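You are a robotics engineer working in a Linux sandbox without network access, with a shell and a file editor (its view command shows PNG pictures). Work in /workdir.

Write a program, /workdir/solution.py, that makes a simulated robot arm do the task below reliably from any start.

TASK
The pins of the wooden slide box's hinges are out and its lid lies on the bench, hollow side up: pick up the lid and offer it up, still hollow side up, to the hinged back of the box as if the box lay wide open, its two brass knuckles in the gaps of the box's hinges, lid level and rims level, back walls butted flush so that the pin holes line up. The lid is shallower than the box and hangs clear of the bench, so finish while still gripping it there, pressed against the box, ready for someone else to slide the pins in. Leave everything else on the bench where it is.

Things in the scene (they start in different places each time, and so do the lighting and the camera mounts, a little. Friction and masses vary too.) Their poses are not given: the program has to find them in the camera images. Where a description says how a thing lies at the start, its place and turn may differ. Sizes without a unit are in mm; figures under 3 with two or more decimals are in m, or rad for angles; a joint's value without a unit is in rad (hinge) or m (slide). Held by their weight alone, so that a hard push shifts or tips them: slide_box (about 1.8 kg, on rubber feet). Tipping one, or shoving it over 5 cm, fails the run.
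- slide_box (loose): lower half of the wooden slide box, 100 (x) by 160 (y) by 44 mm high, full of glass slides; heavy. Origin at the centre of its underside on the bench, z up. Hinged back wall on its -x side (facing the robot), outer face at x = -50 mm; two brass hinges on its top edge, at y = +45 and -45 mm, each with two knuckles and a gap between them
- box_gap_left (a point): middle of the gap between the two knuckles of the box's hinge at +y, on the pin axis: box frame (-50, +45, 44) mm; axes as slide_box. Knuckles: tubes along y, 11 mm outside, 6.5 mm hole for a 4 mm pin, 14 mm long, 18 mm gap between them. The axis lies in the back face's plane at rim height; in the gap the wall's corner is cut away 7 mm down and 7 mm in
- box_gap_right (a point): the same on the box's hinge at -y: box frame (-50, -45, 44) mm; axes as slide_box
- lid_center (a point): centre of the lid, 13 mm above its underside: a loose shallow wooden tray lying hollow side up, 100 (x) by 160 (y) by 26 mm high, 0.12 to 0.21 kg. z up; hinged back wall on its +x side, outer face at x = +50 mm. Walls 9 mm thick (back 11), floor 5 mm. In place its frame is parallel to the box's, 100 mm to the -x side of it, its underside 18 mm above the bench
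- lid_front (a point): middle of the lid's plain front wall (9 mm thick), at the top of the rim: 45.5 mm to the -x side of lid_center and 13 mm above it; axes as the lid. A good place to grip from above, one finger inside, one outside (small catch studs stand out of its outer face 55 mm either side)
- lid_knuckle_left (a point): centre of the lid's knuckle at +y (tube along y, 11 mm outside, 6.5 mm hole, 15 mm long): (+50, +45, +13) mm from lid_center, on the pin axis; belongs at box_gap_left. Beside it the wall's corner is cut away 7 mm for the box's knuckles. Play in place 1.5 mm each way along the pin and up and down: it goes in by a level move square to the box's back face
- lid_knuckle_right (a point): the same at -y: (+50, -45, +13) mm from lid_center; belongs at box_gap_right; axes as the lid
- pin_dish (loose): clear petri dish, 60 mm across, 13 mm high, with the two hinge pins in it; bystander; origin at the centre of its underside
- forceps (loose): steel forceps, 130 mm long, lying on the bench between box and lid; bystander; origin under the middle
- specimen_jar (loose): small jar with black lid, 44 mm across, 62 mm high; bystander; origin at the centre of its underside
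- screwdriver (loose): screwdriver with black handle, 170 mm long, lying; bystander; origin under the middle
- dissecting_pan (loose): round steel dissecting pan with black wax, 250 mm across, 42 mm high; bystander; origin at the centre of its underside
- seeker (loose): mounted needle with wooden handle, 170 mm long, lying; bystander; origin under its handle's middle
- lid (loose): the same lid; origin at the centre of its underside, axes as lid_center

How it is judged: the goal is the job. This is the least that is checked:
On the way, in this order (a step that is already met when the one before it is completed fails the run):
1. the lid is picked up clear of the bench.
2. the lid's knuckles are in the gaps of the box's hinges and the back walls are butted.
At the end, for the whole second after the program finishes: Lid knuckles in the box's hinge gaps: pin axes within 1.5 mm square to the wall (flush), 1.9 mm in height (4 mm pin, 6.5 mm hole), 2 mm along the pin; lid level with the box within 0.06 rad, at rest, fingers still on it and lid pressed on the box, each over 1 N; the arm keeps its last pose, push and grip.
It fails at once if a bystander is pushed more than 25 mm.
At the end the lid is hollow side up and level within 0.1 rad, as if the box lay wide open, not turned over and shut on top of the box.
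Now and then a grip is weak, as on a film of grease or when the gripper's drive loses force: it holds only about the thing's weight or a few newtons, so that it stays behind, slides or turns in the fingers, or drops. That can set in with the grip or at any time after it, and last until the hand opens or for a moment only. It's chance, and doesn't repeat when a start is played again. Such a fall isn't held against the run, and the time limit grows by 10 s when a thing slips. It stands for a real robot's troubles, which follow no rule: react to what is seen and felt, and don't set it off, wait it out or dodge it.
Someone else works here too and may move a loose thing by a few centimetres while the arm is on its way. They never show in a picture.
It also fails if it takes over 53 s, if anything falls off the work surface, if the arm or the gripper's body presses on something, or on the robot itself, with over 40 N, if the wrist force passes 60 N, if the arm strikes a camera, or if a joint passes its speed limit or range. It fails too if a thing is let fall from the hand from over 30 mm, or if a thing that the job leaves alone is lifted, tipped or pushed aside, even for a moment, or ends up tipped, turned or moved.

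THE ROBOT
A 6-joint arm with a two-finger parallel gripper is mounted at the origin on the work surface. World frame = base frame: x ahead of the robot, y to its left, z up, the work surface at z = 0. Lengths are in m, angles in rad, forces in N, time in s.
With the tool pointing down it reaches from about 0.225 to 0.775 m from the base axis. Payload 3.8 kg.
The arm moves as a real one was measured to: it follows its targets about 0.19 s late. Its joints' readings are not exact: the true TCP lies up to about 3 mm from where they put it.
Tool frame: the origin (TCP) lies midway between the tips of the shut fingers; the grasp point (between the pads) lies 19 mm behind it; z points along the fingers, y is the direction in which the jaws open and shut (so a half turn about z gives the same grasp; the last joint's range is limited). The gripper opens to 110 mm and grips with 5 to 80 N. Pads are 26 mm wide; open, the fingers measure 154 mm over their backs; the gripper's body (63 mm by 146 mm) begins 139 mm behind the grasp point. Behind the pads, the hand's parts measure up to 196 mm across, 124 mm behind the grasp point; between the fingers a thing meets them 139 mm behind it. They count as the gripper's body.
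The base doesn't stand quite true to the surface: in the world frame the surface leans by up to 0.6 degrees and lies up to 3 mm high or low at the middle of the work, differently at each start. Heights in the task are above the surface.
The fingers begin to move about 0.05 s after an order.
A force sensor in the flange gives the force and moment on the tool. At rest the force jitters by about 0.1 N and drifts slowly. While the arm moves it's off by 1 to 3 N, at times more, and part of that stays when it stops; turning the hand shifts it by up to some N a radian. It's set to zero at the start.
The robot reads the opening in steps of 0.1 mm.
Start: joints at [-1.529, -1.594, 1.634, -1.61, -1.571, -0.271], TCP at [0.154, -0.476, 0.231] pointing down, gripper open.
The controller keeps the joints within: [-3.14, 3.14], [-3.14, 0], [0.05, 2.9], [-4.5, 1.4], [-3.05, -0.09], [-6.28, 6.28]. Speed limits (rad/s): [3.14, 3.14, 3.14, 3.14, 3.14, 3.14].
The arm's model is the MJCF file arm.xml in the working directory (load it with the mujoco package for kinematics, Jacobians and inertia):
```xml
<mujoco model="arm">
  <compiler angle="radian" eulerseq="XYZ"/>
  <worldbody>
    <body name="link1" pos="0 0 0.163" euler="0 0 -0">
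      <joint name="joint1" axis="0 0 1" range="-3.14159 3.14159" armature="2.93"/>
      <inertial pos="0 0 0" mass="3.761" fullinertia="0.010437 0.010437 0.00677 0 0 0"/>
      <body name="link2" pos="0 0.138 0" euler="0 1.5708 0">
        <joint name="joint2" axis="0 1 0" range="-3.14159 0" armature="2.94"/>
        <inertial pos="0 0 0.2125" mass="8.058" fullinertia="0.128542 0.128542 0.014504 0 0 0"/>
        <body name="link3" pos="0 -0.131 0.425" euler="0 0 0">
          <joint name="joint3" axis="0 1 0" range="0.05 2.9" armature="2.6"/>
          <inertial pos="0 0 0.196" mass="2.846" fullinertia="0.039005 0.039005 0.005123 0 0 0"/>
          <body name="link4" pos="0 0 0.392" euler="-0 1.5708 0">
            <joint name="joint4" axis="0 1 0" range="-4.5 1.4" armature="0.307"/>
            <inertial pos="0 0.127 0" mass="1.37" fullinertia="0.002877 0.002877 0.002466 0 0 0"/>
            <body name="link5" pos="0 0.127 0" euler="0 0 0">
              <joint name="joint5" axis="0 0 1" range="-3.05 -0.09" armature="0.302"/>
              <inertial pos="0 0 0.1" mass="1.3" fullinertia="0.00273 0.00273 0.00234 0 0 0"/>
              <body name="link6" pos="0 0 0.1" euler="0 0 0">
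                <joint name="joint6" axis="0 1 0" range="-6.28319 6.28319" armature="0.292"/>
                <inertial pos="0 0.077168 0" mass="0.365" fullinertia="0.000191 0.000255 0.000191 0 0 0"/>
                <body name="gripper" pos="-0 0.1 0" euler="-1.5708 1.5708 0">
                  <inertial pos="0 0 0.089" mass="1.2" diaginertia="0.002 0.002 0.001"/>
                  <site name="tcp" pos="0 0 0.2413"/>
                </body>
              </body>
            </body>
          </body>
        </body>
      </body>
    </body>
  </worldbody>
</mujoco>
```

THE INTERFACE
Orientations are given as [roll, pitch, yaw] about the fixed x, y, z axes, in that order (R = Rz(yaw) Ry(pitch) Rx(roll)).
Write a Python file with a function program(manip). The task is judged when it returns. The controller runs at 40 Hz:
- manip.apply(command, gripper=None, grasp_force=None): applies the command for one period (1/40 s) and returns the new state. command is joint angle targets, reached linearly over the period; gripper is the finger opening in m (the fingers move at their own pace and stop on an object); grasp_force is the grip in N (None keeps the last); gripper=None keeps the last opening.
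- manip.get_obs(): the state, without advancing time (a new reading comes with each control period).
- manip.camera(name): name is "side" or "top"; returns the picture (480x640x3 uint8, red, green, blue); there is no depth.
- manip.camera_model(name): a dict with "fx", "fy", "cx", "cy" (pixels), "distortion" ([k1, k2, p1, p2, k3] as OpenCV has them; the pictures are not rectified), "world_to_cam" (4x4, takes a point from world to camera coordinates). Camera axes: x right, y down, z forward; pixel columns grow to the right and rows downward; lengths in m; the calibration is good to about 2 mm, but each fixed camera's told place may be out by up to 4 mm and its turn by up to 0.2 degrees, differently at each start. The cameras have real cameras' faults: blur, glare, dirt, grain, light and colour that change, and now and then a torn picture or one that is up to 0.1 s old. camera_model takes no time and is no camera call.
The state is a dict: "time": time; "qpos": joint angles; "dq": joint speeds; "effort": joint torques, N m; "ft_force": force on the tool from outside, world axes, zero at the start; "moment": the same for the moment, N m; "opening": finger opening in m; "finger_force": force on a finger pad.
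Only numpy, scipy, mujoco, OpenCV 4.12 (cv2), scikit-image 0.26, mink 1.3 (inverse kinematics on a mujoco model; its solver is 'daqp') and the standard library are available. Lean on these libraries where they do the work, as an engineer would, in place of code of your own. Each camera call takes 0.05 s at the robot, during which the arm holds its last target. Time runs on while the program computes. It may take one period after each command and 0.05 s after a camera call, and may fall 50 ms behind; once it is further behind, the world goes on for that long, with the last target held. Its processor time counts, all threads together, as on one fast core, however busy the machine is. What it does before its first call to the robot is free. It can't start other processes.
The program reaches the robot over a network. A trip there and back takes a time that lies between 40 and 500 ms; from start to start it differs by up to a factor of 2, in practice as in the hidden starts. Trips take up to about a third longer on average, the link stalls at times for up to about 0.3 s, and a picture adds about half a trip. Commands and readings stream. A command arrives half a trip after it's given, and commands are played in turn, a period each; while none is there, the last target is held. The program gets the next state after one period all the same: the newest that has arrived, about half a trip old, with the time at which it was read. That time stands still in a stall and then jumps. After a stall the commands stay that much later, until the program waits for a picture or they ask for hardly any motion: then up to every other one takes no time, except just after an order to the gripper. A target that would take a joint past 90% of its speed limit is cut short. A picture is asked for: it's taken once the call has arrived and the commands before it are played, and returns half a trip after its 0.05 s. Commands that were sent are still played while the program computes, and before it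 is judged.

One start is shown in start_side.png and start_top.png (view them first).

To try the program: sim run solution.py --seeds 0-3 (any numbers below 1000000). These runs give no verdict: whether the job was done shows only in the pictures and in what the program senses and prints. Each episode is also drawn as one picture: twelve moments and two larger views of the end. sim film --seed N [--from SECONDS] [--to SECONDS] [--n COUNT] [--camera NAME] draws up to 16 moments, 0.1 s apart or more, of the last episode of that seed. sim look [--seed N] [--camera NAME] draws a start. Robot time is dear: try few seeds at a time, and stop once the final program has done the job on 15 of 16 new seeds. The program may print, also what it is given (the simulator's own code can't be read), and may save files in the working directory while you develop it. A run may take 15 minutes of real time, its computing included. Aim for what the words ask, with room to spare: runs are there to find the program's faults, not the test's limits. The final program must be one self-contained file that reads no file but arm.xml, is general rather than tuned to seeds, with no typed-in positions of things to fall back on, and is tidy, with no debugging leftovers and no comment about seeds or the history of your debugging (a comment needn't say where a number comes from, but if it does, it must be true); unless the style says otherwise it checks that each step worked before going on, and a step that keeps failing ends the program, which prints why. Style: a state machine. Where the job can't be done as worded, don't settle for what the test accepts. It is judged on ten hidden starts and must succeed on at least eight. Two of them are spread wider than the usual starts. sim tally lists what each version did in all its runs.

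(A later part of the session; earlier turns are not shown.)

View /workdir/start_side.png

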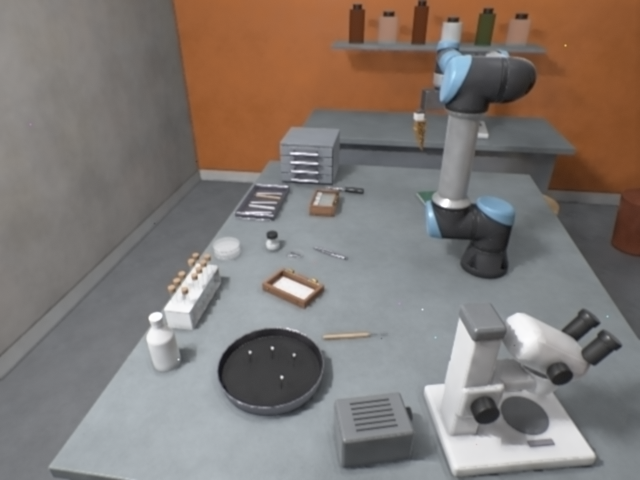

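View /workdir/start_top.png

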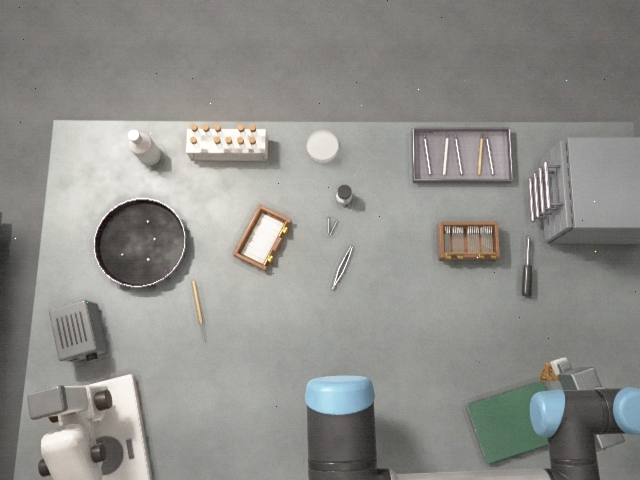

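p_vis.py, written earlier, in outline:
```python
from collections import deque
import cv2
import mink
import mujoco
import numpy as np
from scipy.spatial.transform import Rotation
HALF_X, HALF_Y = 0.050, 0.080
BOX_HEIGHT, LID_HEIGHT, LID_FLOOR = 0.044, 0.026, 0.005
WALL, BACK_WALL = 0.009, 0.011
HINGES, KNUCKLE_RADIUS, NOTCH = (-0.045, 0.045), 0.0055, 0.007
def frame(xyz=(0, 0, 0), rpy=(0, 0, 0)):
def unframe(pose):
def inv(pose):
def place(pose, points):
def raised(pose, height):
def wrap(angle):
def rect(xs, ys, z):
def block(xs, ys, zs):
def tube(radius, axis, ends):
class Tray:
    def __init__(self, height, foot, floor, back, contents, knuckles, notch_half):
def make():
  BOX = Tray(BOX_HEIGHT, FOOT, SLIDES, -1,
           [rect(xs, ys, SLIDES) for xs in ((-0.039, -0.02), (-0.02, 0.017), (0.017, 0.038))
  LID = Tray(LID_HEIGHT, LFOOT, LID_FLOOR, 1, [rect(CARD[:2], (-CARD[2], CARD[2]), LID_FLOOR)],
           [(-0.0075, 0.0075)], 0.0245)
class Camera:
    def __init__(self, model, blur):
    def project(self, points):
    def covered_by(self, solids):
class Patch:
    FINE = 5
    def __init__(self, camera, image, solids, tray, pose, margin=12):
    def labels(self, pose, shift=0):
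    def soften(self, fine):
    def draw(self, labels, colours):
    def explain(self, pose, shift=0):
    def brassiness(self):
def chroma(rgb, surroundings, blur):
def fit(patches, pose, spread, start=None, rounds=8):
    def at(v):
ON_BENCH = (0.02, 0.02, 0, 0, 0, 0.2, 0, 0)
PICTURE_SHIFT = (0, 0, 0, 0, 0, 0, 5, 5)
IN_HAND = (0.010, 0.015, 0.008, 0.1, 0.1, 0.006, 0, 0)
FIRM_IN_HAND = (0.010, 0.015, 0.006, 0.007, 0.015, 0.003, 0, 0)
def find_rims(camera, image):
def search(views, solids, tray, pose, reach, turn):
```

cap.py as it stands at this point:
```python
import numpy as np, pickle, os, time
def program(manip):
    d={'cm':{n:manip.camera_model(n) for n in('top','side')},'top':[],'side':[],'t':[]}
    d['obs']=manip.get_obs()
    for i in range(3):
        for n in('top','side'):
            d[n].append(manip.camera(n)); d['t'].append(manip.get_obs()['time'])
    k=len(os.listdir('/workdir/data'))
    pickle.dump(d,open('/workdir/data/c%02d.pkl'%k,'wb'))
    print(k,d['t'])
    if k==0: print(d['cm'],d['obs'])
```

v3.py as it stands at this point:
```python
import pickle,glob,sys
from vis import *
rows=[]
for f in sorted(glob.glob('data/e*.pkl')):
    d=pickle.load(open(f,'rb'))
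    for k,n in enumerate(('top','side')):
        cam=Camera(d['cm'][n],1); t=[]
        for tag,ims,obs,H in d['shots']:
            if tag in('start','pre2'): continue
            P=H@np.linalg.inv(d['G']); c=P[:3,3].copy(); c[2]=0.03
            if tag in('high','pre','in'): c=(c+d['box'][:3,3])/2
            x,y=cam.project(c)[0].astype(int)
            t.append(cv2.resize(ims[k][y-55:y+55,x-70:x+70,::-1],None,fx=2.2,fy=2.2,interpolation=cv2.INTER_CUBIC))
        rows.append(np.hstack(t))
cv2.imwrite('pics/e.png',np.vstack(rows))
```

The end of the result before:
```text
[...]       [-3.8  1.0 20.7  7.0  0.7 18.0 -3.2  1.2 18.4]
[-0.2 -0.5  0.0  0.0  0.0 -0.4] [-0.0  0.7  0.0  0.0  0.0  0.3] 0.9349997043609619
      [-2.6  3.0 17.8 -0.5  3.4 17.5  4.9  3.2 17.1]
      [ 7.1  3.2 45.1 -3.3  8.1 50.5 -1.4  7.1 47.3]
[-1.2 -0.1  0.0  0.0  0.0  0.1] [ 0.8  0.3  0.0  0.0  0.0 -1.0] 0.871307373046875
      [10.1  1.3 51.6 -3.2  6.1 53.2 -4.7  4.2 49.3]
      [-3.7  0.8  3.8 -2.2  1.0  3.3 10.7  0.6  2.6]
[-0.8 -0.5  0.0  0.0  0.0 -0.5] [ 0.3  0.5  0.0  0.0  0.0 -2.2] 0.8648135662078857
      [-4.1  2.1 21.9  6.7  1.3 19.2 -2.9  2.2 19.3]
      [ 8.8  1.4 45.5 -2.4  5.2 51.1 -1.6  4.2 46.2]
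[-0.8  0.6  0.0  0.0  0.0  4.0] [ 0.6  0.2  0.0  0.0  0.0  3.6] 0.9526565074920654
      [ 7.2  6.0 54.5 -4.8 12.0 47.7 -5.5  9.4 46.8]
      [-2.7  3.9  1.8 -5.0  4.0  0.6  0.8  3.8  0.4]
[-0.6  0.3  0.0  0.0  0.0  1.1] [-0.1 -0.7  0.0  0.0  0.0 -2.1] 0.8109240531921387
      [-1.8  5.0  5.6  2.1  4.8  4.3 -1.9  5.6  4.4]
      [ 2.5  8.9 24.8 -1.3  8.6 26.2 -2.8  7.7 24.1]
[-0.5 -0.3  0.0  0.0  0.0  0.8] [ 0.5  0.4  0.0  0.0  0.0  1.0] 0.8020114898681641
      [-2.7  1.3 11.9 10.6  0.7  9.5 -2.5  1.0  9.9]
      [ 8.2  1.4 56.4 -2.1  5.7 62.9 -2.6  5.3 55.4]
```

```bash
cd /workdir; cat > p_rob.py <<'E'


# ---------------------------------------------------------------- arm

DT = 1 / 40
HAND_TO_TOOL = np.array([[0, 1, 0], [1, 0, 0], [0, 0, -1.0]])
FLANGE = 0.23                   # height of the force sensor above the lid's wall
OPEN, GRIP_FORCE = 0.040, 80


class Slip(Exception):
    """The fingers no longer hold the lid as they should."""


class Arm:
    """Cartesian motion of the hand, and what the hand feels."""

    def __init__(self):
        self.model = mujoco.MjModel.from_xml_path("arm.xml")
        self.data = mujoco.MjData(self.model)
        self.joints = mink.Configuration(self.model)
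        self.task = mink.FrameTask("tcp", "site", position_cost=1.0, orientation_cost=0.3)
        self.wrenches = deque(maxlen=12)
        self.zero = np.zeros(6)
        self.held_opening = None        # set while the grip is being watched
        self.grip_faults = 0

    def connect(self, manip):
        self.manip = manip
        self.read(manip.get_obs())
        self.joints.update(self.state["qpos"])
        self.target = self.pose

    def read(self, state):
        self.state = state
        self.wrenches.append(np.r_[state["ft_force"], state["moment"]])
        self.data.qpos[:] = state["qpos"]
        mujoco.mj_kinematics(self.model, self.data)
        self.pose = frame(self.data.site("tcp").xpos)
        self.pose[:3, :3] = self.data.site("tcp").xmat.reshape(3, 3) @ HAND_TO_TOOL

    def step(self, target=None, **gripper):
        """One control period. Raises Slip if a watched grip has changed."""
        if target is not None:
            self.target = target
            rotation = mink.SO3.from_matrix(target[:3, :3] @ HAND_TO_TOOL)
            self.task.set_target(mink.SE3.from_rotation_and_translation(rotation, target[:3, 3]))
            for _ in range(2):
                self.joints.integrate_inplace(mink.solve_ik(self.joints, [self.task], 1.0, "daqp", 1e-8), 1.0)
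        self.read(self.manip.apply(self.joints.q, **gripper))
        self.grip_faults = self.grip_faults + 1 if self.held_opening and not self.grip_is_firm() else 0
        if self.grip_faults == 3:
            raise Slip

    def grip_is_firm(self):
        return abs(self.state["opening"] - self.held_opening) < 0.0015 and self.state["finger_force"] > GRIP_FORCE / 2

    def wait(self, seconds, **gripper):
        for _ in range(round(seconds / DT)):
            self.step(**gripper)

    def settle(self):
        """Wait until the arm has caught up with its target."""
        for _ in range(40):
            self.step()
            if np.linalg.norm((self.pose - self.target)[:3, 3]) < 0.0008 and abs(self.state["dq"]).max() < 0.01:
                break

    def move(self, goal, speed=0.25, via=None, turn=None, **gripper):
        """Minimum-jerk move, straight or bent toward `via`; `turn` picks the way round in yaw."""
        start, end = unframe(self.target), unframe(goal)
        end[5] = start[5] + (wrap(end[5] - start[5]) if turn is None else turn)
        middle = (start + end) / 2
        if via is not None:
            middle[:3] = via
        length = np.linalg.norm((middle - start)[:3]) + np.linalg.norm((end - middle)[:3])
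        seconds = max(length / speed, abs(end[5] - start[5]) / (4.5 * speed), 2.3 * np.sqrt(length), 0.15)
        for u in np.linspace(0, 1, round(seconds / DT) + 1)[1:]:
            s = u ** 3 * (10 - 15 * u + 6 * u * u)
            now = (1 - s) ** 2 * start + 2 * s * (1 - s) * middle + s * s * end
            self.step(frame(now[:3], now[3:]), **gripper)

    def shift(self, offset):
        self.step(frame(offset) @ self.target)

    def tare(self):
        self.zero = np.mean(list(self.wrenches)[-8:], 0)

    def wrench(self, axes, samples=2):
        """Force and moment since the last tare, in the axes of a given frame."""
        return (np.mean(list(self.wrenches)[-samples:], 0) - self.zero).reshape(2, 3) @ axes[:3, :3]

    def solids(self):
        """Convex hulls of the arm, for masking it in the pictures."""
        solids = []
        for name, axis, ends, radius in (
                ("link2", 2, (-0.06, 0.485), 0.062), ("link3", 1, (-0.06, 0.20), 0.062),
                ("link3", 2, (0, 0.392), 0.043), ("link4", 1, (-0.055, 0.127), 0.042),
                ("link5", 2, (-0.055, 0.10), 0.042), ("link6", 1, (-0.055, 0.11), 0.042)):
            body = self.data.body(name)
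            solids.append(tube(radius, axis, ends) @ body.xmat.reshape(3, 3).T + body.xpos)
        solids.append(place(self.pose, block((-0.073, 0.073), (-0.032, 0.032), (0.155, 0.24))))
        for side in (-1, 1):
            finger = [block(side * (self.state["opening"] / 2 + np.array([0, thickness])), (-half, half), [z])
                      for z, thickness, half in ((0, 0.005, 0.010), (0.06, 0.026, 0.014), (0.15, 0.043, 0.016))]
            solids.append(place(self.pose, np.vstack(finger)))
        return solids


# ---------------------------------------------------------------- the job

TIP_CLEARANCE = 0.0015          # between the inner fingertip and the lid's floor
HOVER, CARRY = 0.065, 0.075     # heights of the fingertips over the lid, and of the carried lid
VIEW_GAP, START_GAP = 0.045, 0.015      # between the back walls
PRESS = 5.0
SAG = 0.055                     # typical droop of the lid in the soft fingers
HINGE = (HALF_X, 0, LID_HEIGHT)


class Failure(Exception):
    """A step that keeps failing."""


class Job:
    """The state machine. Each state is a method that returns the next state, or None when done."""
    TRIES = {"insert": 9}

    def __init__(self, manip):
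        self.arm = Arm()
        self.manip = manip
        self.top = Camera(manip.camera_model("top"), blur=1.5)
        self.side = Camera(manip.camera_model("side"), blur=2.5)
        self.arm.connect(manip)
        self.home = self.arm.pose

    def run(self):
        state, visits = self.survey, {}
        while state:
            name = state.__name__
            visits[name] = visits.get(name, 0) + 1
            if visits[name] > self.TRIES.get(name, 5):
                raise Failure(f"step '{name}' keeps failing")
            self.say(name)
            try:
                state = state()
            except Slip:
                state = self.recover

    def say(self, text):
        print(f"{self.arm.state['time']:5.1f} s  {text}")

    # ---- helpers

    def picture(self, name):
        """Mean of two pictures; if they disagree, as when one is torn, the median of three."""
        shots = [self.manip.camera(name).astype(np.float32) for _ in range(2)]
        if cv2.blur(shots[0] - shots[1], (25, 5)).std(2).max() < 4:
            return (shots[0] + shots[1]) / 2
        a, b = shots
        return np.clip(self.manip.camera(name).astype(np.float32), np.minimum(a, b), np.maximum(a, b))

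    def views(self):
        return [(self.top, self.picture("top")), (self.side, self.picture("side"))]

    def register_side(self, image, solids, tray, pose):
        """Make the side camera agree with the top camera near a tray that lies on the bench."""
        self.side.shift = self.side.shift + fit([Patch(self.side, image, solids, tray, pose)], pose, PICTURE_SHIFT)[1]

    def in_place(self, gap=0.0):
        """Where the lid belongs, or `gap` short of that."""
        return self.box @ frame((-2 * HALF_X - gap, 0, BOX_HEIGHT - LID_HEIGHT))

    def hand_for(self, lid):
        return lid @ self.grip

    def lid_for(self, hand):
        return hand @ inv(self.grip)

    def hinge_error(self, lid):
        """Offset of the middle of the lid's pin axis from the box's, in the box's axes."""
        return place(inv(self.in_place()) @ lid, HINGE) - HINGE

    def push(self, samples=2):
        """How hard the lid pushes on the box. The moment is far less noisy than the force."""
        return self.arm.wrench(self.box, samples)[1, 1] / FLANGE

    def feel_down(self, slow_below, lowest):
        """Lower the hand until it touches; the height of the touch, or None."""
        arm = self.arm
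        arm.tare()
        while arm.target[2, 3] > lowest:
            arm.shift((0, 0, -(0.010 if arm.target[2, 3] < slow_below else 0.022) * DT))
            if arm.wrench(np.eye(4))[0, 2] > 2.5:
                return arm.pose[2, 3]
        return None

    # ---- states

    def survey(self):
        """Find box and lid with the arm out of the way."""
        (_, top), (_, side) = self.views()
        solids = self.arm.solids()
        self.box, self.lid = identify(self.top, top, solids)
        patch = Patch(self.top, top, solids, LID, self.lid)
        self.lid, _ = fit([patch], self.lid, ON_BENCH)
        if patch.misfit > 0.2:
            self.say("the lid is not to be seen")
            return self.survey
        self.register_side(side, solids + [place(self.box, BOX.points)], LID, self.lid)
        return self.approach

    def approach(self):
        """Hover over the lid's front wall, and look whether the lid is still there."""
        arm = self.arm
        turns = wrap(unframe(self.lid)[5] - unframe(arm.target)[5]) + np.pi * np.arange(-2, 3)
        swing = np.arctan2(*self.lid[1::-1, 3]) - np.arctan2(*arm.target[1::-1, 3])
        best = np.argmin(abs(arm.joints.q[5] + swing - turns))
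        self.grip = frame((WALL / 2 - HALF_X, 0, LID_FLOOR + TIP_CLEARANCE), (0, 0, np.pi * (best % 2)))
        goal = raised(self.hand_for(self.lid), HOVER)
        via = 0.75 * goal[:3, 3] + 0.25 * arm.target[:3, 3]
        via[2] = max(goal[2, 3], arm.target[2, 3])
        arm.move(goal, 0.35, via, turns[best], gripper=OPEN)
        arm.settle()
        views, solids = self.views(), arm.solids() + [place(self.box, BOX.points)]
        lid = search(views, solids, LID, self.lid, 0.06, 0.4)
        patches = [Patch(*view, solids, LID, lid) for view in views]
        self.lid, _ = fit(patches, lid, ON_BENCH)
        if patches[1].misfit > 0.08:
            self.say("the lid is not where it was")
            return self.withdraw
        return self.grasp

    def withdraw(self):
        arm = self.arm
        via = np.r_[0.8 * arm.target[:2, 3], self.home[2, 3]]
        goal = self.home.copy()
        goal[:3, :3] = frame(rpy=(0, 0, unframe(arm.target)[5] + np.arctan2(*self.home[1::-1, 3])
                                  - np.arctan2(*arm.target[1::-1, 3])))[:3, :3]
        arm.move(goal, 0.4, via)
        arm.settle()
        return self.survey

    def grasp(self):
        """Feel for the lid's floor with the inner finger, then close on the front wall."""
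        arm = self.arm
        goal = self.hand_for(self.lid)
        if np.linalg.norm((goal - arm.target)[:2, 3]) > 0.008:
            arm.move(raised(goal, HOVER))
        arm.move(raised(goal, 0.034))
        arm.wait(0.15)
        floor = self.feel_down(LID_FLOOR + 0.007, LID_FLOOR - 0.016)
        if floor is None or floor > LID_FLOOR + 0.014:
            self.say("the fingers did not meet the lid's floor")
            arm.move(raised(goal, HOVER))
            return self.withdraw
        self.bench = floor - LID_FLOOR
        arm.step(raised(goal, self.bench))
        arm.wait(0.3)
        arm.wait(0.55, gripper=0.0, grasp_force=GRIP_FORCE)
        for _ in range(20):
            if arm.state["opening"] > 2 * WALL:
                arm.step()
        if not 0.003 < arm.state["opening"] < WALL + 0.002:
            self.say("the fingers did not close on the wall")
            return self.release
        arm.held_opening = arm.state["opening"]
        return self.lift

    def lift(self):
        """Lift the lid, and check that its weight hangs on the hand."""
        arm = self.arm
        arm.tare()
        arm.move(raised(arm.target, CARRY))
        arm.wait(0.2)
        self.weight = arm.wrench(self.lid, 8)[1, 1] / (HALF_X - WALL / 2)
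        self.grip = frame(self.grip[:3, 3], (0, -SAG, 0)) @ frame(rpy=unframe(self.grip)[3:])
        return self.carry

    def carry(self):
        """Carry the lid round to the back of the box, and see where the box is now."""
        arm = self.arm
        goal = self.hand_for(raised(self.in_place(VIEW_GAP), self.bench + CARRY - (BOX_HEIGHT - LID_HEIGHT)))
        via = (goal[:3, 3] + arm.target[:3, 3]) / 2
        via[0] = min(goal[0, 3], arm.target[0, 3])
        arm.move(goal, 0.25, via)
        arm.settle()
        view, solids = (self.top, self.picture("top")), arm.solids() + [place(self.lid_for(arm.pose), LID.points)]
        box = search([view], solids, BOX, self.box, 0.06, 0.3)
        patch = Patch(*view, solids, BOX, box)
        self.box, _ = fit([patch], box, ON_BENCH)
        arm.move(self.hand_for(raised(self.in_place(VIEW_GAP), self.bench + 0.006)))
        return self.align

    def align(self):
        """Measure the held lid against the box in the same pictures, so that camera errors cancel."""
        arm = self.arm
        arm.settle()
        views, expected = self.views(), self.lid_for(arm.pose)
        solids = arm.solids() + [place(expected, LID.points)]
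        self.box, _ = fit([Patch(*views[0], solids, BOX, self.box)], self.box, ON_BENCH)
        self.register_side(views[1][1], solids, BOX, self.box)
        solids = arm.solids() + [place(self.box, BOX.points)]
        patches = [Patch(*view, solids, LID, expected) for view in views]
        loose, _ = fit(patches, expected, IN_HAND)
        lid, _ = fit(patches, expected, FIRM_IN_HAND, start=loose)
        print(unframe(inv(expected)@loose)*1e3,unframe(inv(expected)@lid)*1e3,[p.misfit for p in patches],self.weight,self.bench)
        self.grip = inv(lid) @ arm.pose
        return self.insert

    def insert(self):
        """Slide the knuckles level into the gaps until the lid pushes on the box."""
        arm = self.arm
        arm.move(self.hand_for(self.in_place(START_GAP)))
        arm.wait(0.45)
        arm.tare()
        while self.push() < 2.5 and self.hinge_error(self.lid_for(arm.target))[0] < 0.008:
            arm.shift(self.box[:3, 0] * 0.005 * DT)
        arm.shift(self.box[:3, 0] * (self.box[:3, 0] @ (arm.pose - arm.target)[:3, 3] + 0.0003))
        print('contact',self.hinge_error(self.lid_for(arm.pose))*1e3,arm.wrench(self.box).ravel())
        return self.seat

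    def seat(self):
        """Press the lid home, turning it until the push is shared by both ends of the wall."""
        arm = self.arm
        for _ in range(round(2.0 / DT)):
            force, moment = arm.wrench(self.box, 4)
            advance = np.clip(0.0002 * (PRESS - self.push(4)), -0.002, 0.002)
            turn = np.clip(0.04 * moment[2], -0.015, 0.015)
            lid = self.lid_for(arm.target)
            arm.step(self.hand_for(lid @ frame(HINGE) @ frame((advance * DT, 0, 0), (0, 0, turn * DT)) @ inv(frame(HINGE))))
        print('seated',self.hinge_error(self.lid_for(arm.pose))*1e3,unframe(inv(self.in_place())@self.lid_for(arm.pose))[5],arm.wrench(self.box,8).ravel())
        return None

    def recover(self):
        self.arm.held_opening=None
        self.arm.wait(2); self.views()
        return None

    def release(self):
        self.arm.wait(0.4, gripper=OPEN)
        self.arm.move(raised(self.arm.target, HOVER))
        return self.withdraw


def program(manip):
    try:
        Job(manip).run()
    except Failure as failure:
        print(f"Stopped: {failure}")
E
cat > p_dev.py <<'E'


# ---- development only: logging and touch survey of the play
import pickle, os
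np.set_printoptions(precision=2,suppress=True,linewidth=200)
PROBE=True
def program(manip):
    LOG=[];SHOTS=[];tag=['']
    job=Job(manip); arm=job.arm
    say0,read0,pic0=job.say,arm.read,job.picture
    def snap(): return {k:np.copy(getattr(job,k)) for k in('box','lid','grip','bench','weight') if hasattr(job,k)}
    def say(t): tag[0]=t; say0(t)
    def read(s): read0(s); LOG.append((tag[0],arm.target.copy(),arm.pose,dict(s)))
    def pic(n):
        im=pic0(n); SHOTS.append(dict(tag=tag[0],cam=n,im=im.astype(np.float16),state=dict(arm.state),pose=arm.pose,solids=arm.solids(),shift=job.side.shift.copy(),**snap())); return im
    job.say,arm.read,job.picture=say,read,pic
    truth={}
    try:
        job.run()
        if PROBE and tag[0]=='seat':
            tag[0]='end'; job.views(); arm.held_opening=None
            B=job.box; err=lambda:job.hinge_error(job.lid_for(arm.pose)); truth['x']=err()[0]
            base=frame(B[:3,0]*-0.0022)@arm.target; arm.move(base); arm.wait(0.7)
            for ax,thr,v in((1,0.2,0.002),(2,0.08,0.003)):
                tag[0]='probe%d'%ax; arm.tare(); r=[]
                for s in(1,-1):
                    for i in range(int(0.008/v/DT)):
                        arm.shift(B[:3,ax]*s*v*DT); M=arm.wrench(B,3)[1]
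                        if (-s*M[0] if ax==1 else s*M[1])>thr and i>12: break
                    r.append(err()[ax]); arm.move(base); arm.wait(0.5)
                truth[ax]=r; print('probe',ax,np.array(r)*1e3,'centre %.2f'%(np.mean(r)*1e3))
    except Failure as f: print('Stopped:',f)
    finally:
        k=len(os.listdir('/workdir/data'))*100000+os.getpid()%100000
        pickle.dump(dict(cm={n:manip.camera_model(n) for n in('top','side')},log=LOG,shots=SHOTS,truth=truth,**snap()),open(f'/workdir/data/r{k}.pkl','wb')); print('file',k)
E
cat p_vis.py p_rob.py p_dev.py > dev.py; sim run dev.py --seeds 0-7
```

```text
seed 0: ran (30.59 s, 1.1 s of it while the program computed)
  peaks (forces smoothed over 0.04 s; joint_speed as a share of its limit): {'wrist_N': 10.08, 'joint_speed': 0.41}
  printed:
      0.0 s  survey
      0.0 s  approach
      3.5 s  grasp
      7.9 s  lift
      8.8 s  carry
     11.7 s  align
    [  3.45   2.08  -1.29  18.59 -49.79   5.44] [  2.79   1.63  -0.22   2.1  -30.74   1.37] [np.float64(0.057571692057495766), np.float64(0.006939517720947694)] 2.5712035260140644 0.0004244959175245021
     12.2 s  insert
    contact [-0.43 -0.01 -0.38] [-3.02  0.39  0.81  0.06  0.87 -0.07]
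     17.2 s  seat
    seated [-0.37 -0.09 -0.55] -0.0023041491294232613 [-3.63 -0.98  0.53 -0.24  1.15 -0.  ]
    probe 1 [ 1.41 -2.  ] centre -0.29
    probe 2 [ 1.37 -5.99] centre -2.31
    file 2011655
seed 1: ran (27.3 s, 0.64 s of it while the program computed)
  peaks (forces smoothed over 0.04 s; joint_speed as a share of its limit): {'wrist_N': 10.56, 'joint_speed': 0.51}
  printed:
      0.0 s  survey
      0.0 s  approach
      3.9 s  grasp
      8.5 s  lift
      9.3 s  carry
     13.0 s  align
    [-0.4  18.18  2.54  7.44 -9.84  9.99] [-1.5  19.61  4.34 -3.23  1.67  6.48] [np.float64(0.008100531235819334), np.float64(0.01019329855748507)] 2.0822272596445663 -0.002339304181335512
     13.5 s  insert
    contact [-2.21 -0.18 -0.28] [-1.67 -1.52 -0.74 -0.68  0.63 -0.14]
     18.2 s  seat
    seated [-1.56 -0.2  -0.37] -0.010896326346693092 [-1.83 -2.47 -1.84 -0.85  0.75 -0.15]
    probe 1 [ 0.07 -0.33] centre -0.13
    probe 2 [ 0.11 -0.58] centre -0.23
    file 1911658
seed 2: ran (30.86 s, 0.72 s of it while the program computed)
  peaks (forces smoothed over 0.04 s; joint_speed as a share of its limit): {'wrist_N': 9.88, 'joint_speed': 0.46}; upsets: ['lid was moved 19 mm at 2.5 s']
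  printed:
      0.0 s  survey
      0.0 s  approach
      3.2 s  grasp
      8.3 s  lift
      9.1 s  carry
     12.1 s  align
    [  5.25   5.13   1.88  -0.98 -50.5    9.26] [  4.98   5.21   2.18  -3.13 -41.1    4.97] [np.float64(0.011014728350107491), np.float64(0.003985451348474338)] 3.7098177911009813 -0.0029679243632577358
     12.5 s  insert
    contact [-0.51 -0.   -0.41] [-2.6   0.27  0.2   0.16  0.75 -0.11]
     17.5 s  seat
    seated [-0.3  -0.07 -0.55] -0.005152728056586565 [-3.61 -0.44  1.05 -0.19  1.09 -0.01]
    probe 1 [ 1.58 -1.83] centre -0.12
    probe 2 [ 1.51 -6.55] centre -2.52
    file 1811657
seed 3: ran (29.52 s, 0.67 s of it while the program computed)
  peaks (forces smoothed over 0.04 s; joint_speed as a share of its limit): {'wrist_N': 17.66, 'joint_speed': 0.61}; upsets: ['lid was moved 25 mm at 2.8 s']
  printed:
      0.0 s  survey
      0.0 s  approach
      3.8 s  grasp
      9.1 s  lift
      9.9 s  carry
     13.0 s  align
    [  0.78  -1.72   4.21 -20.91 -10.51  12.1 ] [-0.03 -1.11  4.58 -8.5  -3.93  5.13] [np.float64(0.009691894264050451), np.float64(0.019101618792016516)] 4.939602900262266 -0.003747583110929288
     13.4 s  insert
    contact [-3.82  0.03 -0.45] [-1.2  -0.04 -0.73 -0.2   0.69 -0.14]
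     17.8 s  seat
    seated [-3.43 -0.09 -0.55] -0.008935271423778106 [-1.71 -1.5  -1.12 -0.57  0.95 -0.1 ]
    probe 1 [ 0.14 -0.29] centre -0.08
    probe 2 [ 0.74 -7.28] centre -3.27
    file 1711654
seed 4: ran (31.42 s, 0.9 s of it while the program computed)
  peaks (forces smoothed over 0.04 s; joint_speed as a share of its limit): {'wrist_N': 10.94, 'joint_speed': 0.75}
  printed:
      0.0 s  survey
      0.0 s  approach
      3.4 s  grasp
      8.0 s  lift
      8.8 s  carry
     12.2 s  align
    [ -2.03  -1.38  -1.48  69.08 -89.48   3.16] [ -3.67  -3.06   1.3    7.3  -23.42   1.01] [np.float64(0.00828609359987), np.float64(0.028760374370726618)] -0.384985938996361 0.001878294863081974
     12.7 s  insert
    contact [-0.08 -0.02 -0.38] [-2.52  0.76  0.27  0.15  0.84 -0.13]
     17.9 s  seat
    seated [ 0.26 -0.08 -0.5 ] -0.0064275874333367955 [-3.51 -0.58  0.72 -0.16  1.14 -0.03]
    probe 1 [ 2.51 -0.9 ] centre 0.80
    probe 2 [ 1.95 -6.62] centre -2.34
    file 2215342
seed 5: ran (31.17 s, 0.58 s of it while the program computed)
  peaks (forces smoothed over 0.04 s; joint_speed as a share of its limit): {'wrist_N': 14.06, 'joint_speed': 0.53}
  printed:
      0.0 s  survey
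      0.0 s  approach
      3.9 s  grasp
      8.7 s  lift
      9.5 s  carry
     12.6 s  align
    [ -1.24  -0.44   4.09  -4.41 -35.08   9.21] [ -1.84  -0.47   3.94  -3.36 -22.39   4.69] [np.float64(0.01788358522141459), np.float64(0.005386809364651528)] 2.6865940647180553 -0.0014006366014747097
     13.1 s  insert
    contact [-8.07  0.06 -0.28] [-2.43 -0.1   0.47 -0.03  0.65 -0.02]
     16.8 s  seat
    seated [-6.43 -0.14 -0.13] -0.008960330435457315 [-0.33 -1.34 -0.74 -0.4   0.08 -0.13]
    probe 1 [ 0.27 -0.53] centre -0.13
    probe 2 [ 6.84 -7.5 ] centre -0.33
    file 2115345
seed 6: ran (30.92 s, 0.86 s of it while the program computed)
  peaks (forces smoothed over 0.04 s; joint_speed as a share of its limit): {'wrist_N': 12.1, 'joint_speed': 0.72}
  printed:
      0.0 s  survey
      0.0 s  approach
      3.8 s  grasp
      8.8 s  lift
      9.6 s  carry
     14.1 s  align
    [ -2.68   0.46  -2.96  28.56 -47.22   7.55] [ -3.16   0.13  -2.47  12.73 -22.75   4.87] [np.float64(0.021853438985578805), np.float64(0.017038688472275382)] 1.366799980762949 -0.00022511870232605046
     14.6 s  insert
    contact [-2.1  -0.12 -0.52] [-1.4  -0.06 -1.18  0.01  0.59 -0.03]
     19.8 s  seat
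    seated [-1.53 -0.14 -0.59] -0.001203758222788234 [-1.67 -0.02 -1.32  0.01  0.62 -0.02]
    probe 1 [ 1.63 -1.72] centre -0.05
    probe 2 [ 0.02 -0.63] centre -0.30
    file 2415350
seed 7: ran (32.91 s, 0.78 s of it while the program computed)
  peaks (forces smoothed over 0.04 s; joint_speed as a share of its limit): {'wrist_N': 9.86, 'joint_speed': 0.53}
  printed:
      0.0 s  survey
      0.0 s  approach
      3.9 s  grasp
      8.1 s  lift
      8.9 s  carry
     12.9 s  align
    [  2.34   1.46  -1.13  32.76 -74.11  13.05] [  1.28   0.99  -0.09   3.61 -28.6    8.01] [np.float64(0.006531068479076249), np.float64(0.017953742468196743)] -1.2284547268508177 0.0012551420733595596
     13.4 s  insert
    contact [-3.3   0.08 -0.4 ] [-2.13  0.41 -0.94  0.08  0.69 -0.09]
     17.8 s  seat
    seated [-2.81  0.1  -0.51] -0.004943809121874724 [-2.49  0.45 -1.36  0.1   0.8  -0.09]
    probe 1 [ 1.58 -1.87] centre -0.14
    probe 2 [ 7.04 -7.34] centre -0.15
    file 2315527
seed 0 drawn, picture: /workdir/pics/film_24_0.png
seed 1 drawn, picture: /workdir/pics/film_24_1.png
seed 2 drawn, picture: /workdir/pics/film_24_2.png
seed 3 drawn, picture: /workdir/pics/film_24_3.png
seed 4 drawn, picture: /workdir/pics/film_24_4.png
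seed 5 drawn, picture: /workdir/pics/film_24_5.png
seed 6 drawn, picture: /workdir/pics/film_24_6.png
seed 7 drawn, picture: /workdir/pics/film_24_7.png
8 run
```

```bash
cd /workdir; cat > plot.py <<'E'
import pickle,sys
from p_vis import *
def panel(curves,xr,yr,title,W=460,H=230):
    im=np.full((H,W,3),255,np.uint8); P=lambda x,y:np.c_[(np.array(x)-xr[0])/(xr[1]-xr[0])*W,H-(np.array(y)-yr[0])/(yr[1]-yr[0])*H].clip(-999,2999).astype(np.int32)
    for x in range(int(xr[0]),int(xr[1])+1): cv2.polylines(im,[P([x,x],yr)],0,(0,0,0) if x==0 else (190,)*3 if x%5==0 else (235,)*3)
    for y in range(int(yr[0]),int(yr[1])+1): cv2.polylines(im,[P(xr,[y,y])],0,(0,0,0) if y==0 else (190,)*3 if y%5==0 else (235,)*3)
    for (x,y),c in zip(curves,[(0,0,255),(0,160,0),(255,0,0),(0,160,220),(200,0,200)]): cv2.polylines(im,[P(x,y)],0,c,1,cv2.LINE_AA)
    cv2.putText(im,title,(4,14),0,.45,(0,0,0)); cv2.rectangle(im,(0,0),(W-1,H-1),(0,0,0)); return im
rows=[]
for k in sys.argv[1:]:
    d=pickle.load(open(f'data/r{k}.pkl','rb')); B=d['box']; R=B[:3,:3]; IP=B@frame((-.1,0,.018)); Hh=np.array([.05,0,.026]); L=d['log']
    tag=np.array([l[0] for l in L]); E=np.array([place(inv(IP)@l[2]@inv(d['grip']),Hh)-Hh for l in L])*1e3
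    F=np.array([l[3]['ft_force']@R for l in L]); M=np.array([l[3]['moment']@R for l in L]); t=np.array([l[3]['time'] for l in L])
    sm=lambda a:cv2.blur(a,(1,4)); F=sm(F);M=sm(M)
    i=np.flatnonzero(((tag=='insert')|(tag=='seat'))&(E[:,0]>-15)); F=F-F[i[:15]].mean(0); M=M-M[i[:15]].mean(0)
    cur=lambda x,i:[(x[i],M[i,1]/.23),(x[i],-M[i,0]/.23),(x[i],F[i,2]),(x[i],-F[i,0]),(x[i],M[i,2]*10)]
    r=[panel(cur(E[:,0],i),(-15,3),(-4,9),k+' x: red My/.23 grn -Mx/.23 blu Fz org -Fx mag 10Mz'),panel(cur(t-t[i[0]],i),(0,8),(-4,9),'time')]
    for ax in(1,2):
        j=np.flatnonzero(tag=='probe%d'%ax); r.append(panel(cur(E[:,ax],j),(-8,8),(-3,3),'probe%d'%ax) if len(j) else r[0]*0)
    rows.append(np.hstack(r))
cv2.imwrite('pics/e.png',np.vstack(rows))
E
python plot.py 2011655 1911658 1811657 1711654 2215342 2115345 2415350 2315527
```

View /workdir/pics/e.png

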